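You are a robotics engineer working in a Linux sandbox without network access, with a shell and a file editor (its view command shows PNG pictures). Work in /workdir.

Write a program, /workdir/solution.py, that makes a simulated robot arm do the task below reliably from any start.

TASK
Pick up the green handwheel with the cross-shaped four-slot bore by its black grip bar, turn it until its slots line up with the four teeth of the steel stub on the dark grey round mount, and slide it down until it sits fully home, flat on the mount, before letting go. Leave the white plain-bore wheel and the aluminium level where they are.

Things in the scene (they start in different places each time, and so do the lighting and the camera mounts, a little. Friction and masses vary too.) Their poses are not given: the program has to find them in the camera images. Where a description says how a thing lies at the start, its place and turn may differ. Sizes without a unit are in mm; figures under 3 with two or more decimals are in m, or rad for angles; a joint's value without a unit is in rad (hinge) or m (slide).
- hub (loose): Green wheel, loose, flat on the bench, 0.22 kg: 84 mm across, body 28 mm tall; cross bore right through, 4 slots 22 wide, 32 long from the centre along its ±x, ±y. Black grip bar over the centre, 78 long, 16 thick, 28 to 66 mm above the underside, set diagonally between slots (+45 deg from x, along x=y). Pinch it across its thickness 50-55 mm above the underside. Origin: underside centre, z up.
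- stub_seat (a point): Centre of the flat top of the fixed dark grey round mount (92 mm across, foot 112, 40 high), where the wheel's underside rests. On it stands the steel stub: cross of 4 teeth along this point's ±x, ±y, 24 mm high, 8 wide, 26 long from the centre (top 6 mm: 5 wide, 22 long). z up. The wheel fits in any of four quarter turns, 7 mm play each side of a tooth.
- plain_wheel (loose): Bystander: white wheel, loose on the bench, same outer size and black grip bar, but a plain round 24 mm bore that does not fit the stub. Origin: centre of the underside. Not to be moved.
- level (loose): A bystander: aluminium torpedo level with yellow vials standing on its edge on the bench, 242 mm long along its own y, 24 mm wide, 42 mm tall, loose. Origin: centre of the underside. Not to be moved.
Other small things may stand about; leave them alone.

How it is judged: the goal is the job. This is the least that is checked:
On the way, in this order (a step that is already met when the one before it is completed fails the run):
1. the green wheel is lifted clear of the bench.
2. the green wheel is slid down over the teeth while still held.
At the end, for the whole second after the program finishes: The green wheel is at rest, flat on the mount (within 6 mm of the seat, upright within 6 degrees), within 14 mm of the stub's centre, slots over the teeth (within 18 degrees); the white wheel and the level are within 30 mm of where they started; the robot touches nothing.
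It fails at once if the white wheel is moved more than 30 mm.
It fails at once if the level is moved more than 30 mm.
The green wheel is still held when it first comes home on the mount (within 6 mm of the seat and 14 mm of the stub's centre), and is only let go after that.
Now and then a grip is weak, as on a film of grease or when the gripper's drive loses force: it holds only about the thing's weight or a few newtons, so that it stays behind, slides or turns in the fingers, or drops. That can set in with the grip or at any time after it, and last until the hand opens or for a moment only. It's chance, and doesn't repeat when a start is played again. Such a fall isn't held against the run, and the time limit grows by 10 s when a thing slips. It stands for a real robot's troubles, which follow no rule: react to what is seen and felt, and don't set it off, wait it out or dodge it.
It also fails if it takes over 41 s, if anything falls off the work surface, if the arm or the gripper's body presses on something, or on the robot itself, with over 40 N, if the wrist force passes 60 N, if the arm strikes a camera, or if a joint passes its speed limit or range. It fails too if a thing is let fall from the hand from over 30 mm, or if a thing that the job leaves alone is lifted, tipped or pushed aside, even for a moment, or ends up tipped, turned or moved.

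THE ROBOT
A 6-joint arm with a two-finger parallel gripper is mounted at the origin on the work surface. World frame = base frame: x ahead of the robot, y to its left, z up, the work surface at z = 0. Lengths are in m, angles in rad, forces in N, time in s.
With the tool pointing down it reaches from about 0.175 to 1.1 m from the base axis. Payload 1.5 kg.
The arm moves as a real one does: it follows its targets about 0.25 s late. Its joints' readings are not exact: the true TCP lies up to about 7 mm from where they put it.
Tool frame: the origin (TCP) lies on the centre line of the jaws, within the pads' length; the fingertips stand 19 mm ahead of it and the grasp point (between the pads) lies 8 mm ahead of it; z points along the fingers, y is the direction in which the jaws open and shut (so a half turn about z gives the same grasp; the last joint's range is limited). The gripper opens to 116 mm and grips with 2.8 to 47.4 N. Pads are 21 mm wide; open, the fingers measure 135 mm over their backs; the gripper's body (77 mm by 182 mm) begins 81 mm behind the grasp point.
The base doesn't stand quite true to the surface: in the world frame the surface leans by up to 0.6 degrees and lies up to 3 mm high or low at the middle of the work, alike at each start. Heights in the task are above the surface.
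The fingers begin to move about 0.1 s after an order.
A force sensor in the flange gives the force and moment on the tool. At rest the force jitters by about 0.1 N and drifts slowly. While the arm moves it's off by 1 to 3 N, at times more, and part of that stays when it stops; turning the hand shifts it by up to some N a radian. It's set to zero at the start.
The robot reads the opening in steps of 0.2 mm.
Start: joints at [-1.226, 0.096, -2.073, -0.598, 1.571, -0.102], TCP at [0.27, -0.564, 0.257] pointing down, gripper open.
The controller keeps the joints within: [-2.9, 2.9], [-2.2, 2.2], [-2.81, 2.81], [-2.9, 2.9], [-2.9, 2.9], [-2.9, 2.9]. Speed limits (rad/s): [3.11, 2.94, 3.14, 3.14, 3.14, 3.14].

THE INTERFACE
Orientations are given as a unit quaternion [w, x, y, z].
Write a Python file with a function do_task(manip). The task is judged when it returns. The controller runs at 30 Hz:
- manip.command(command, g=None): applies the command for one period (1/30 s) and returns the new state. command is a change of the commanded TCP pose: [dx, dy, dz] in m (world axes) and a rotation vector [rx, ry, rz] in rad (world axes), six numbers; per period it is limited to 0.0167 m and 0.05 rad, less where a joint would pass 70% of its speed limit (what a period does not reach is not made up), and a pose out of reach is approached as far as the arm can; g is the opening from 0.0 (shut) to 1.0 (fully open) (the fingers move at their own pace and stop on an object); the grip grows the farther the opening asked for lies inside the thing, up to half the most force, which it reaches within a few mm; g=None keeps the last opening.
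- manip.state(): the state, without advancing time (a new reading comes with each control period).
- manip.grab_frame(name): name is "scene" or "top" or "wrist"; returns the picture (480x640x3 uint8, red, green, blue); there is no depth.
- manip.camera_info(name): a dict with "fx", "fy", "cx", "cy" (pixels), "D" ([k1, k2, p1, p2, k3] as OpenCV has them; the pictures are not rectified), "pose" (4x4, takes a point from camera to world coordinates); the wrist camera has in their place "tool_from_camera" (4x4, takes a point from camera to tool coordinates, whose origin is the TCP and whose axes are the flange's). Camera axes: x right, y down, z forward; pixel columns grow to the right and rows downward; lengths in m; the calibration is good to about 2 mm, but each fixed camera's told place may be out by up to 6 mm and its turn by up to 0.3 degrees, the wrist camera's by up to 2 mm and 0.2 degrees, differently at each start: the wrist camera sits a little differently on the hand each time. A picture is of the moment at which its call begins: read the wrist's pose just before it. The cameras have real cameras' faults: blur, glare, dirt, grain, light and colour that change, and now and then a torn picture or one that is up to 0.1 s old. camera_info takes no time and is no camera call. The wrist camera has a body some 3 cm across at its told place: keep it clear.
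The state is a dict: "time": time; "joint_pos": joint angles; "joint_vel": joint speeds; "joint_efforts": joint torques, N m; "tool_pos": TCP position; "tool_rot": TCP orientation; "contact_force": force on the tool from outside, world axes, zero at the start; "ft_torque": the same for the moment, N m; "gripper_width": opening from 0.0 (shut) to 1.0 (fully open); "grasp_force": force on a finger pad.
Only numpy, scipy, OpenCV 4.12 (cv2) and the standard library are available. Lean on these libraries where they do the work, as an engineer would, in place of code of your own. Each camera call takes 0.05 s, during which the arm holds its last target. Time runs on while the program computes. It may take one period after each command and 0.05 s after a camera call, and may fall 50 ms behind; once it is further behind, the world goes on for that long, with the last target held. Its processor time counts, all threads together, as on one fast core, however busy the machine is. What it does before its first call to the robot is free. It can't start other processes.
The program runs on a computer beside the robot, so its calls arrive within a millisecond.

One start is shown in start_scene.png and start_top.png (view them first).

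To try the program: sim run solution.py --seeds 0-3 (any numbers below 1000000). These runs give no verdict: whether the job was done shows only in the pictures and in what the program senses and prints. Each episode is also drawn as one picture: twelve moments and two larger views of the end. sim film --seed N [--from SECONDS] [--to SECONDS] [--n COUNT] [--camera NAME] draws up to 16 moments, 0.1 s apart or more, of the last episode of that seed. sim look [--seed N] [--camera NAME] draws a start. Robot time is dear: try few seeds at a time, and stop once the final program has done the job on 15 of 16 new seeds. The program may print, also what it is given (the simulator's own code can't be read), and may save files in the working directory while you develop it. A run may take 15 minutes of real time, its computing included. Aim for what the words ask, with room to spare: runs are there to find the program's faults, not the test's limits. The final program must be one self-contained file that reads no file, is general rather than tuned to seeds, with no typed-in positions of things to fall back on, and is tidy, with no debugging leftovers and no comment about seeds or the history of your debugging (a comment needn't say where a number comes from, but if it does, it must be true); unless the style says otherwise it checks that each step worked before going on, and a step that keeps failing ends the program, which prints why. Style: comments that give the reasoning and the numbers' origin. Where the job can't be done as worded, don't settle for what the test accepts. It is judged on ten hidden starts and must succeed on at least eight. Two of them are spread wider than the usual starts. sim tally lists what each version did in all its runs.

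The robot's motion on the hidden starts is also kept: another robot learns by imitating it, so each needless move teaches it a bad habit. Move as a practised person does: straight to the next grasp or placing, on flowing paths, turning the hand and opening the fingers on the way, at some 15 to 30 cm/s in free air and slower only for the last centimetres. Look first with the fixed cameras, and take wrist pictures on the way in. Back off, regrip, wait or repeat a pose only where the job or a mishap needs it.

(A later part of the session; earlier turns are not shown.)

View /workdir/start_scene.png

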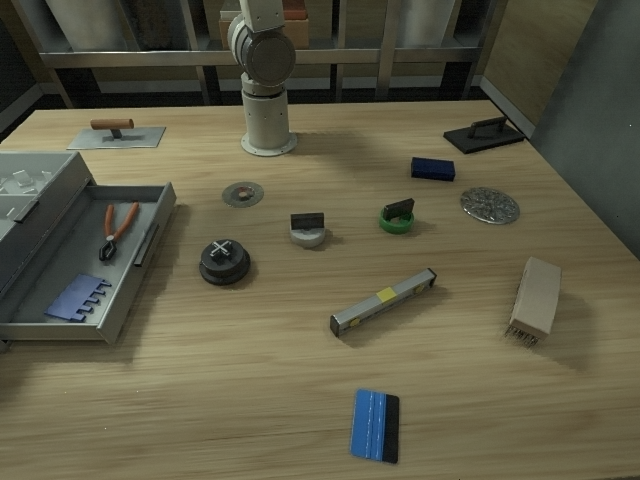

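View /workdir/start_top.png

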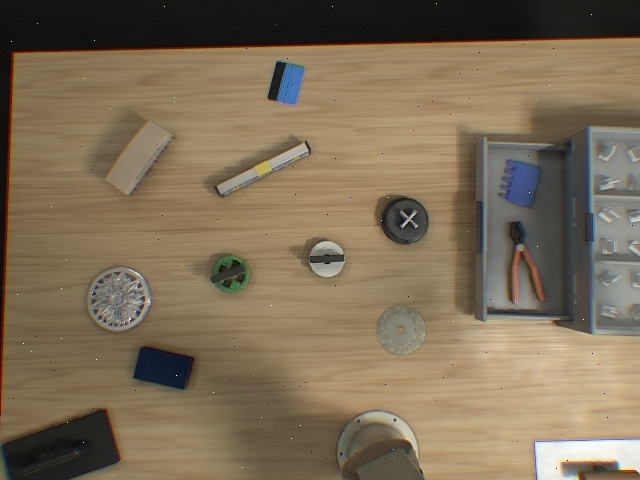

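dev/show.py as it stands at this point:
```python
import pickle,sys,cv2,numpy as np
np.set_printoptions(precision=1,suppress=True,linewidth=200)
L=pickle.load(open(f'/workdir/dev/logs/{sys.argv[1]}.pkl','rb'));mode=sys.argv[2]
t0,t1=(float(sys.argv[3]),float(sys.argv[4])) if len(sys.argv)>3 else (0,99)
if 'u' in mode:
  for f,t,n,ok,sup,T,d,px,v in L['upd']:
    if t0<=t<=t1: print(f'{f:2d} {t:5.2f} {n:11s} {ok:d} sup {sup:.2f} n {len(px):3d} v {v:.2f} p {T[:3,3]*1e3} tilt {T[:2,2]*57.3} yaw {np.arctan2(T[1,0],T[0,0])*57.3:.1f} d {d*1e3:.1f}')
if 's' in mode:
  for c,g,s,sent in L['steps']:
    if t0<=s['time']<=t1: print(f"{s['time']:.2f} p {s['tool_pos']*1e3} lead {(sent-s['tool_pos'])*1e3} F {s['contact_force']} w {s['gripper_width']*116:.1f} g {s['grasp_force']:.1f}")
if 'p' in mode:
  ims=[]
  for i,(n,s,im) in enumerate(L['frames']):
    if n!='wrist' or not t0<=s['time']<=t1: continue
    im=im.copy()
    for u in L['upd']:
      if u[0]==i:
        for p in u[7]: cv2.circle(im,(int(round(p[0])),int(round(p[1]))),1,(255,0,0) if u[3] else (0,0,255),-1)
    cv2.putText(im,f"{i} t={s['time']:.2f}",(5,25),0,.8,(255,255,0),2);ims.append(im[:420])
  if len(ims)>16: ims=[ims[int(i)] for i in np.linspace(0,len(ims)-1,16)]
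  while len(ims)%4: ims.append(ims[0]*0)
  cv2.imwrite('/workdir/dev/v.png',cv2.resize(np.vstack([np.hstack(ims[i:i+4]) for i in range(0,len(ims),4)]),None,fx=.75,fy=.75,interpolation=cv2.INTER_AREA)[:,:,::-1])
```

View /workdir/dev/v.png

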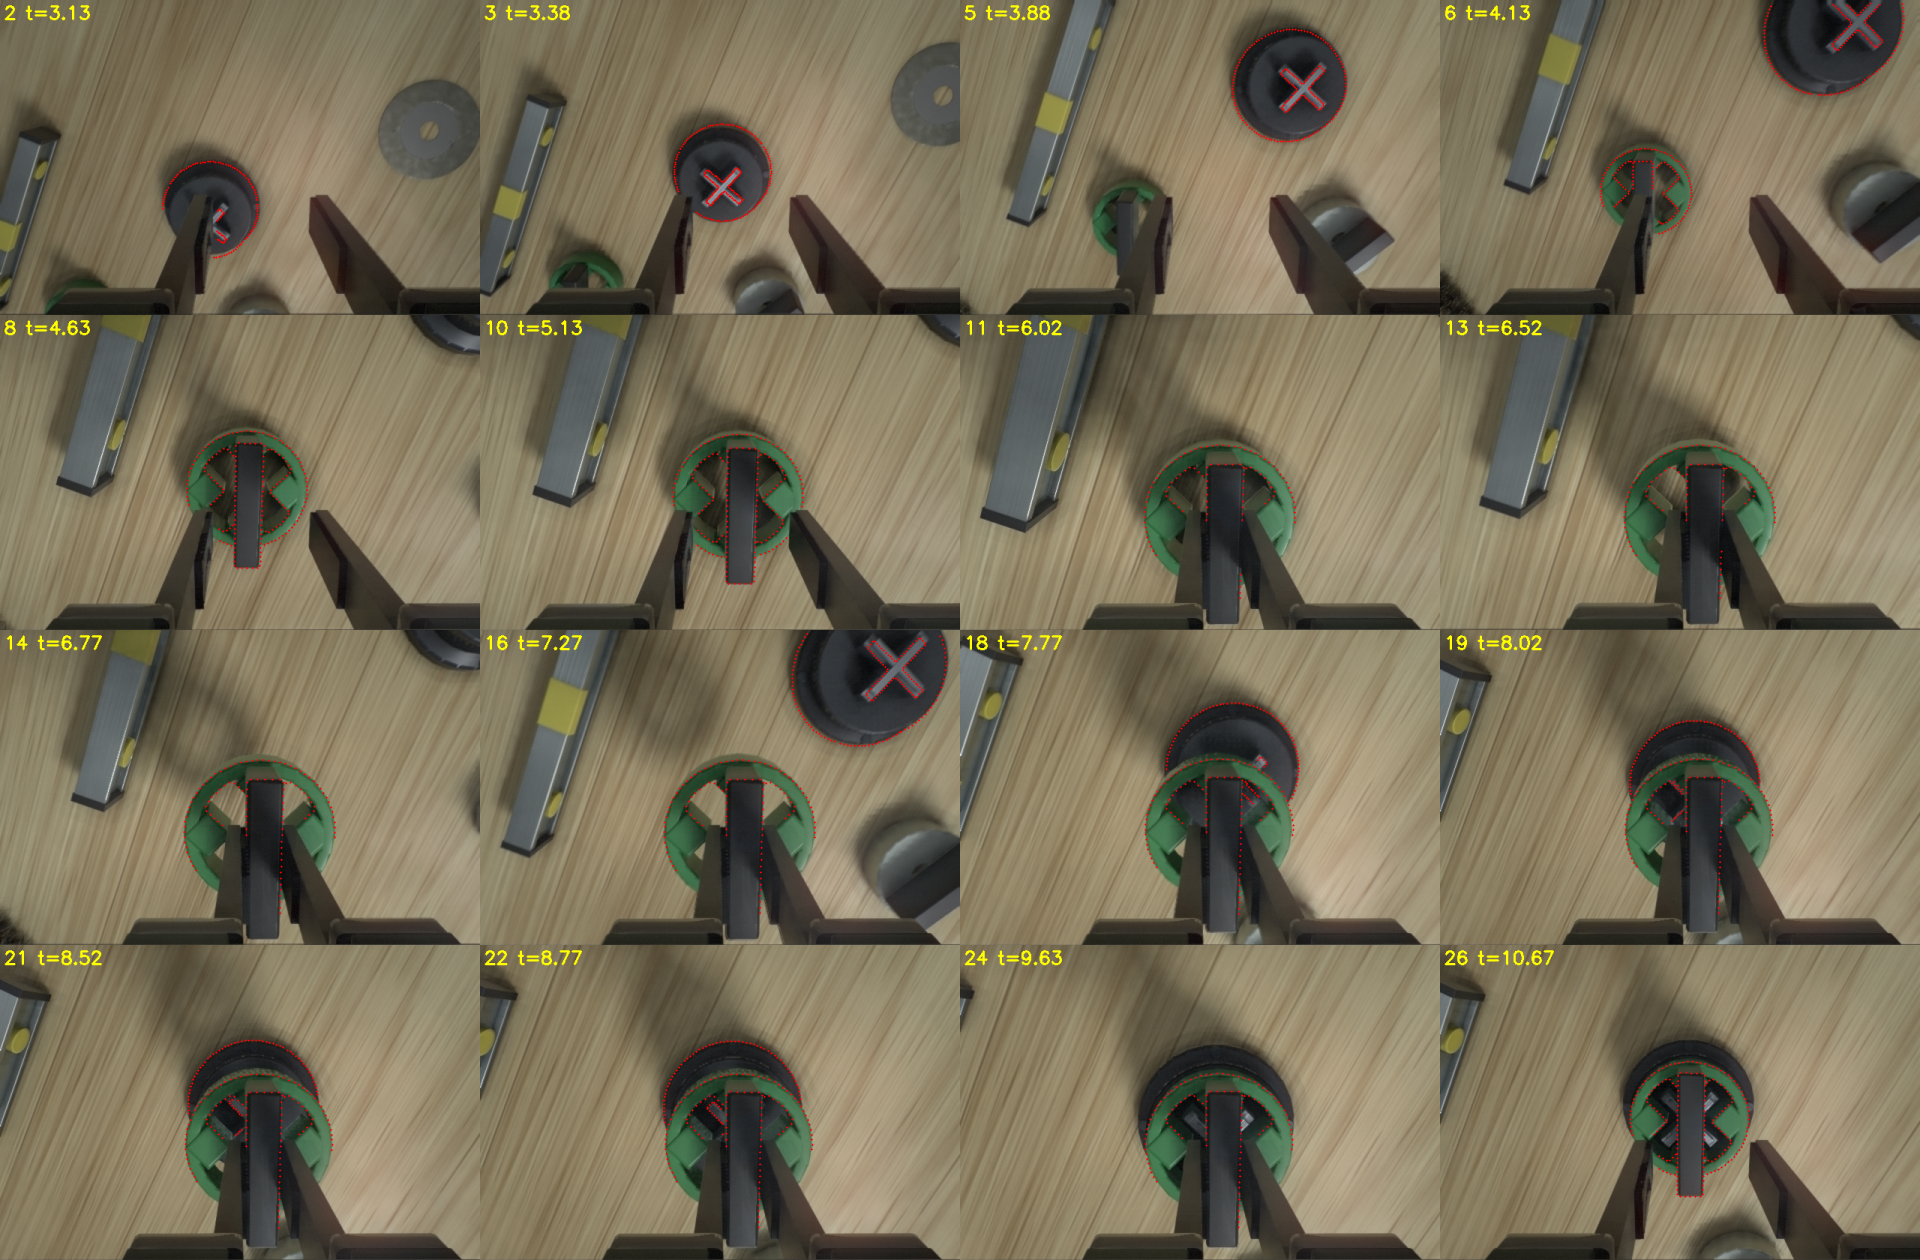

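```bash
cd /workdir; python3 dev/show.py 0 s 4.0 11 | awk 'NR%2==0 || ($1>7.2&&$1<7.6) || ($1>9.4&&$1<9.9)'
```

View /workdir/pics/film_4_1.png

```text
4.03 p [527. 237. 202.] lead [ 22.1  58.1 -41.2] F [-0.4  0.9 -0.6] w 50.0 g 0.0
4.10 p [531.8 252.1 191.7] lead [ 21.5  55.7 -45.6] F [-0.8 -0.2 -0.1] w 50.0 g 0.0
4.22 p [540.3 277.6 172.2] lead [ 15.1  36.7 -39.2] F [-0.  -0.3  0.2] w 50.0 g 0.0
4.28 p [543.8 289.1 160.7] lead [ 13.4  25.4 -43. ] F [-0.1  0.6 -0.3] w 50.0 g 0.0
4.35 p [546.5 297.8 149.9] lead [ 12.1  12.5 -45.1] F [-0.   0.3  0.8] w 50.0 g 0.0
4.47 p [550.3 305.3 130.1] lead [  8.8   3.6 -30.4] F [-0.   0.5 -0.2] w 50.0 g 0.0
4.53 p [551.1 306.2 119.6] lead [  8.    2.4 -20.9] F [-0.   0.2 -0.2] w 50.0 g 0.0
4.60 p [552.  306.6 111.9] lead [  6.9   1.3 -13. ] F [ 0.1 -0.5  0.1] w 50.0 g 0.0
4.72 p [554.8 307.8 105.2] lead [ 4.1 -0.1 -6.3] F [-0.3 -0.2 -0.2] w 50.0 g 0.0
4.78 p [556.2 308.4 103.7] lead [ 2.7 -0.7 -6.2] F [-0.4 -0.1 -0. ] w 50.0 g 0.0
4.85 p [557.2 308.8 102.7] lead [  1.7  -1.1 -10.2] F [-0.1 -0.2  0.5] w 50.0 g 0.0
4.97 p [558.2 309.3  99.7] lead [  0.7  -1.5 -14.1] F [-0.6 -0.9  0.4] w 50.0 g 0.0
5.03 p [558.2 309.3  96.4] lead [  0.6  -1.6 -19.5] F [-0.6 -0.4  0.7] w 50.0 g 0.0
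5.10 p [558.5 309.3  92.4] lead [  0.4  -1.5 -24.1] F [-0.4  0.3  0.3] w 50.0 g 0.0
5.22 p [559.3 308.6  82.2] lead [ -0.4  -0.9 -21.2] F [-0.3  0.3  0.2] w 50.0 g 0.0
5.28 p [559.3 308.1  75.7] lead [ -0.5  -0.3 -20. ] F [-0.7 -0.5 -0.4] w 50.0 g 0.0
5.35 p [559.4 307.7  69.9] lead [ -0.5   0.1 -16. ] F [-0.5 -1.1  0.1] w 50.0 g 0.0
5.42 p [559.4 307.6  64.8] lead [ -0.5   0.2 -11. ] F [-0.3 -0.5 -0.4] w 50.0 g 0.0
5.48 p [559.3 307.4  60.9] lead [-0.5  0.3 -7.1] F [-0.5  0.  -0.1] w 50.0 g 0.0
5.55 p [559.3 307.4  58.5] lead [-0.5  0.4 -4.6] F [-0.2 -0.3  0.1] w 50.0 g 0.0
5.62 p [559.4 307.4  57.2] lead [-0.6  0.3 -3.3] F [-0.7 -0.   0.1] w 50.0 g 0.0
5.68 p [559.5 307.5  56.5] lead [-0.7  0.3 -2.7] F [-0.7 -0.2  0.1] w 50.0 g 0.0
5.75 p [559.6 307.6  56.2] lead [-0.8  0.2 -2.4] F [-0.6  0.   0.2] w 45.6 g 0.0
5.82 p [559.7 307.6  56. ] lead [-0.9  0.2 -2.2] F [-0.7 -0.3  0.2] w 37.8 g 0.0
5.88 p [559.7 307.6  55.8] lead [-0.9  0.2 -2. ] F [-0.8 -0.3  0.3] w 29.4 g 0.0
5.95 p [559.7 307.6  55.6] lead [-0.9  0.2 -1.8] F [-0.9 -0.1  0.1] w 20.7 g 0.0
6.02 p [559.7 307.6  55.5] lead [-0.9  0.1 -1.7] F [-1.5 -0.4  3.2] w 16.0 g 23.7
6.13 p [559.7 307.6  55.5] lead [-1.   0.1 -0.8] F [-1.6 -0.6  4.3] w 16.0 g 23.7
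6.20 p [559.7 307.6  55.5] lead [-1.4 -0.1  5.9] F [-1.7 -0.6  4.6] w 16.0 g 23.7
6.27 p [559.7 307.6  55.5] lead [-1.8 -0.2 20.6] F [-1.9 -0.6  4.4] w 16.0 g 23.7
6.38 p [559.9 307.7  60.1] lead [-1.9 -0.3 32.7] F [-0.7 -0.  -2.8] w 16.0 g 23.7
6.45 p [559.2 307.4  66.5] lead [-1.2  0.  45.3] F [ 0.  -0.3 -3.5] w 16.0 g 23.7
6.52 p [558.5 307.1  76.4] lead [-0.6  0.2 54.2] F [-0.8 -0.7 -3.1] w 16.0 g 23.7
6.63 p [557.9 306.9  99.5] lead [-0.8 -1.2 44.1] F [-0.1 -0.4 -1.8] w 16.0 g 23.7
6.70 p [557.1 306.5 111.6] lead [-2.8 -6.4 39.1] F [-1.5 -1.7 -1.5] w 16.0 g 23.7
6.77 p [556.1 305.6 122.7] lead [ -7.2 -16.3  29.1] F [-0.8 -0.3 -1.9] w 16.0 g 23.7
6.88 p [556.7 301.3 141. ] lead [-14.6 -25.9  10.8] F [ 0.3  0.4 -1.4] w 16.0 g 23.7
6.95 p [554.9 296.2 146.9] lead [-22.2 -39.8   4.8] F [-0.7  1.2 -1. ] w 16.0 g 23.7
7.02 p [550.4 287.7 149.5] lead [-27.8 -51.5   2.2] F [ 0.2  0.7 -1.7] w 16.0 g 23.7
7.13 p [538.  265.4 150.4] lead [-24.2 -47.    1.4] F [-0.8  1.  -1.1] w 16.0 g 23.7
7.20 p [530.6 252.3 150.3] lead [-27.  -54.4   1.7] F [-0.9  0.7 -2.4] w 16.0 g 23.7
7.23 p [527.  245.5 150.3] lead [-28.5 -57.8   1.8] F [-0.3 -0.1 -3.2] w 16.0 g 23.7
7.27 p [523.5 238.3 150.5] lead [-30.1 -60.8   1.6] F [ 0.1 -0.3 -2.3] w 16.0 g 23.7
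7.35 p [514.4 218.6 151.3] lead [-24.8 -48.9   0.8] F [-1.3 -0.8 -0.8] w 16.0 g 12.9
7.38 p [510.3 210.8 151.4] lead [-25.7 -51.1   0.7] F [-0.9 -0.5 -1.6] w 16.0 g 23.7
7.42 p [506.4 203.4 151.4] lead [-26.8 -53.4   0.5] F [-0.4 -0.3 -2.5] w 16.0 g 23.7
7.45 p [502.8 196.2 151.5] lead [-27.7 -55.3   0.2] F [ 0.4  0.5 -1. ] w 16.0 g 23.7
7.48 p [499.2 188.9 151.6] lead [-28.2 -56.   -0.1] F [ 0.3  0.5 -1.3] w 16.0 g 23.7
7.52 p [495.6 181.4 151.7] lead [-28.  -55.2  -0.3] F [-0.2  0.4 -1.5] w 16.0 g 23.7
7.63 p [482.4 155.  151.6] lead [-19.  -37.3   0.1] F [-0.5 -0.6 -1.9] w 16.0 g 23.7
7.70 p [475.8 142.8 151.3] lead [-14.6 -29.8   1.9] F [-0.3 -0.8 -1.7] w 16.0 g 23.7
7.77 p [470.5 133.  151.2] lead [ -9.8 -21.1   3.2] F [-0.1 -0.9 -1.3] w 16.0 g 23.7
7.88 p [464.8 121.3 152.6] lead [-4.1 -9.5  2.1] F [-0.  -0.1 -2.2] w 16.0 g 23.7
7.95 p [463.5 117.6 153.7] lead [-2.6 -6.1  2. ] F [ 0.5 -0.1 -1.6] w 16.0 g 23.7
8.02 p [462.8 115.4 154.7] lead [-1.8 -4.1  2. ] F [ 0.   0.4 -1.5] w 16.0 g 23.7
8.13 p [462.6 113.3 156.4] lead [-1.5 -1.9  0.2] F [ 0.2  0.5 -1.9] w 16.0 g 23.7
8.20 p [462.7 112.7 157.2] lead [-1.1 -0.7 -2.1] F [ 0.3  0.8 -2.1] w 16.0 g 23.7
8.27 p [462.7 112.3 157.5] lead [-0.8  0.1 -6.7] F [-0.1  0.4 -2. ] w 16.0 g 23.7
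8.38 p [462.3 112.  157.1] lead [ -0.3   0.4 -11.4] F [ 0.1  0.4 -1.1] w 16.0 g 23.7
8.45 p [462.  111.9 155.7] lead [  0.1   0.6 -15.7] F [ 0.2  0.5 -1.9] w 16.0 g 23.7
8.52 p [462.6 111.9 153.1] lead [ -0.4   0.6 -18.9] F [-0.4  0.3 -1. ] w 16.0 g 23.7
8.63 p [462.5 111.8 144.9] lead [ -0.3   0.7 -16.1] F [-0.2  0.5 -1.5] w 16.0 g 23.7
8.70 p [462.1 111.7 140.1] lead [  0.2   0.8 -17. ] F [-0.1  0.1 -2.1] w 16.0 g 23.7
8.77 p [462.2 111.7 135.7] lead [  0.1   0.8 -18.3] F [ 0.4  0.1 -1.5] w 16.0 g 23.7
8.88 p [462.4 111.7 127.6] lead [ -0.1   0.8 -14.3] F [-0.2 -0.2 -1.7] w 16.0 g 23.7
8.95 p [462.2 111.7 123.4] lead [  0.    0.8 -12.9] F [-0.2  0.2 -2.2] w 16.0 g 23.7
9.02 p [462.2 111.7 119.7] lead [ -0.    0.8 -11.1] F [-0.  -0.2 -2.2] w 16.0 g 23.7
9.13 p [462.2 111.7 114.4] lead [-0.   0.8 -7.3] F [-0.2  0.1 -1.6] w 16.0 g 23.7
9.20 p [462.3 111.7 112.3] lead [-0.1  0.8 -6.9] F [ 0.2  0.3 -1.4] w 16.0 g 23.7
9.27 p [462.4 111.7 110.7] lead [-0.2  0.8 -7. ] F [ 0.1  0.5 -1.7] w 16.0 g 23.7
9.33 p [462.6 111.7 109.1] lead [-0.4  0.8 -6.8] F [-0.   0.3 -1.4] w 16.0 g 23.7
9.40 p [462.6 111.7 107.5] lead [-0.5  0.8 -6.6] F [-0.2  0.3 -1.9] w 16.0 g 23.7
9.43 p [462.6 111.7 106.7] lead [-0.4  0.8 -6.4] F [ 0.1  0.2 -1.6] w 16.0 g 23.7
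9.47 p [462.6 111.7 105.9] lead [-0.4  0.8 -6.2] F [ 0.1  0.3 -1.7] w 16.0 g 23.7
9.50 p [462.6 111.7 105.1] lead [-0.4  0.8 -5.9] F [ 0.1  0.2 -1.8] w 16.0 g 23.7
9.53 p [462.5 111.7 104.3] lead [-0.4  0.8 -5.5] F [-0.3  0.2 -1.7] w 16.0 g 23.7
9.57 p [462.5 111.7 103.6] lead [-0.3  0.8 -5.1] F [ 0.2  0.2 -1.4] w 16.0 g 23.7
9.60 p [462.7 111.7 103.1] lead [-0.6  0.8 -4.8] F [-1.2 -0.3  6.4] w 16.0 g 23.7
9.63 p [463.1 111.7 102.8] lead [-1.   0.8  0.3] F [-2.5 -0.3 10. ] w 16.0 g 23.8
9.72 p [463.7 111.8 102.7] lead [-1.6  0.7  0.4] F [-2.7 -0.2 12.6] w 16.0 g 23.9
9.75 p [463.7 111.8 102.7] lead [-1.6  0.7  0.4] F [-2.8 -0.2 13. ] w 16.0 g 23.9
9.78 p [463.7 111.8 102.7] lead [-1.6  0.7  0.4] F [-2.7 -0.2 12.6] w 16.0 g 23.9
9.82 p [463.5 111.8 102.4] lead [-1.3  0.7  0.7] F [-0.8  0.1 -0.8] w 17.5 g 0.0
9.85 p [463.6 111.8 102.5] lead [-1.4  0.7  0.6] F [0.2 0.3 1. ] w 20.3 g 0.0
9.88 p [463.6 111.8 102.5] lead [-1.4  0.7  0.6] F [0.1 0.2 0.5] w 24.1 g 0.0
9.92 p [463.5 111.8 102.4] lead [-1.3  0.7  0.7] F [-0.2  0.1  0.2] w 28.1 g 0.0
9.98 p [462.7 111.7 101.8] lead [-0.5  0.8  2.7] F [ 0.   0.3 -0.2] w 36.5 g 0.0
10.05 p [462.3 111.6 102. ] lead [-0.1  0.9  7.3] F [0.3 0.3 0.3] w 45.0 g 0.0
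10.12 p [461.9 111.6 102.9] lead [ 0.3  0.9 14.8] F [ 0.2 -0.1 -0.2] w 48.8 g 0.0
10.18 p [461.2 111.5 105.2] lead [ 1.   1.  23.5] F [0.5 0.5 0.1] w 49.8 g 0.0
10.25 p [460.  111.4 109.2] lead [ 2.1  1.1 30.8] F [ 0.4  0.1 -0.4] w 50.0 g 0.0
10.32 p [458.6 111.2 115.1] lead [ 3.6  1.3 35.4] F [ 0.8 -0.4 -0.4] w 50.0 g 0.0
10.38 p [457.3 111.1 122.6] lead [ 4.9  1.4 35.6] F [ 0.2 -0.  -0.5] w 50.0 g 0.0
10.50 p [457.9 111.2 138.5] lead [ 4.2  1.3 23.7] F [ 0.6  0.1 -0.2] w 50.0 g 0.0
10.57 p [458.8 111.3 146.4] lead [ 3.4  1.2 16.7] F [ 0.   0.2 -0.5] w 50.0 g 0.0
10.63 p [459.3 111.3 152.1] lead [ 2.9  1.2 11. ] F [ 0.2 -0.  -0.5] w 50.0 g 0.0
10.75 p [460.5 111.5 158.3] lead [1.6 1.  4.8] F [ 0.2  0.3 -0.2] w 50.0 g 0.0
```

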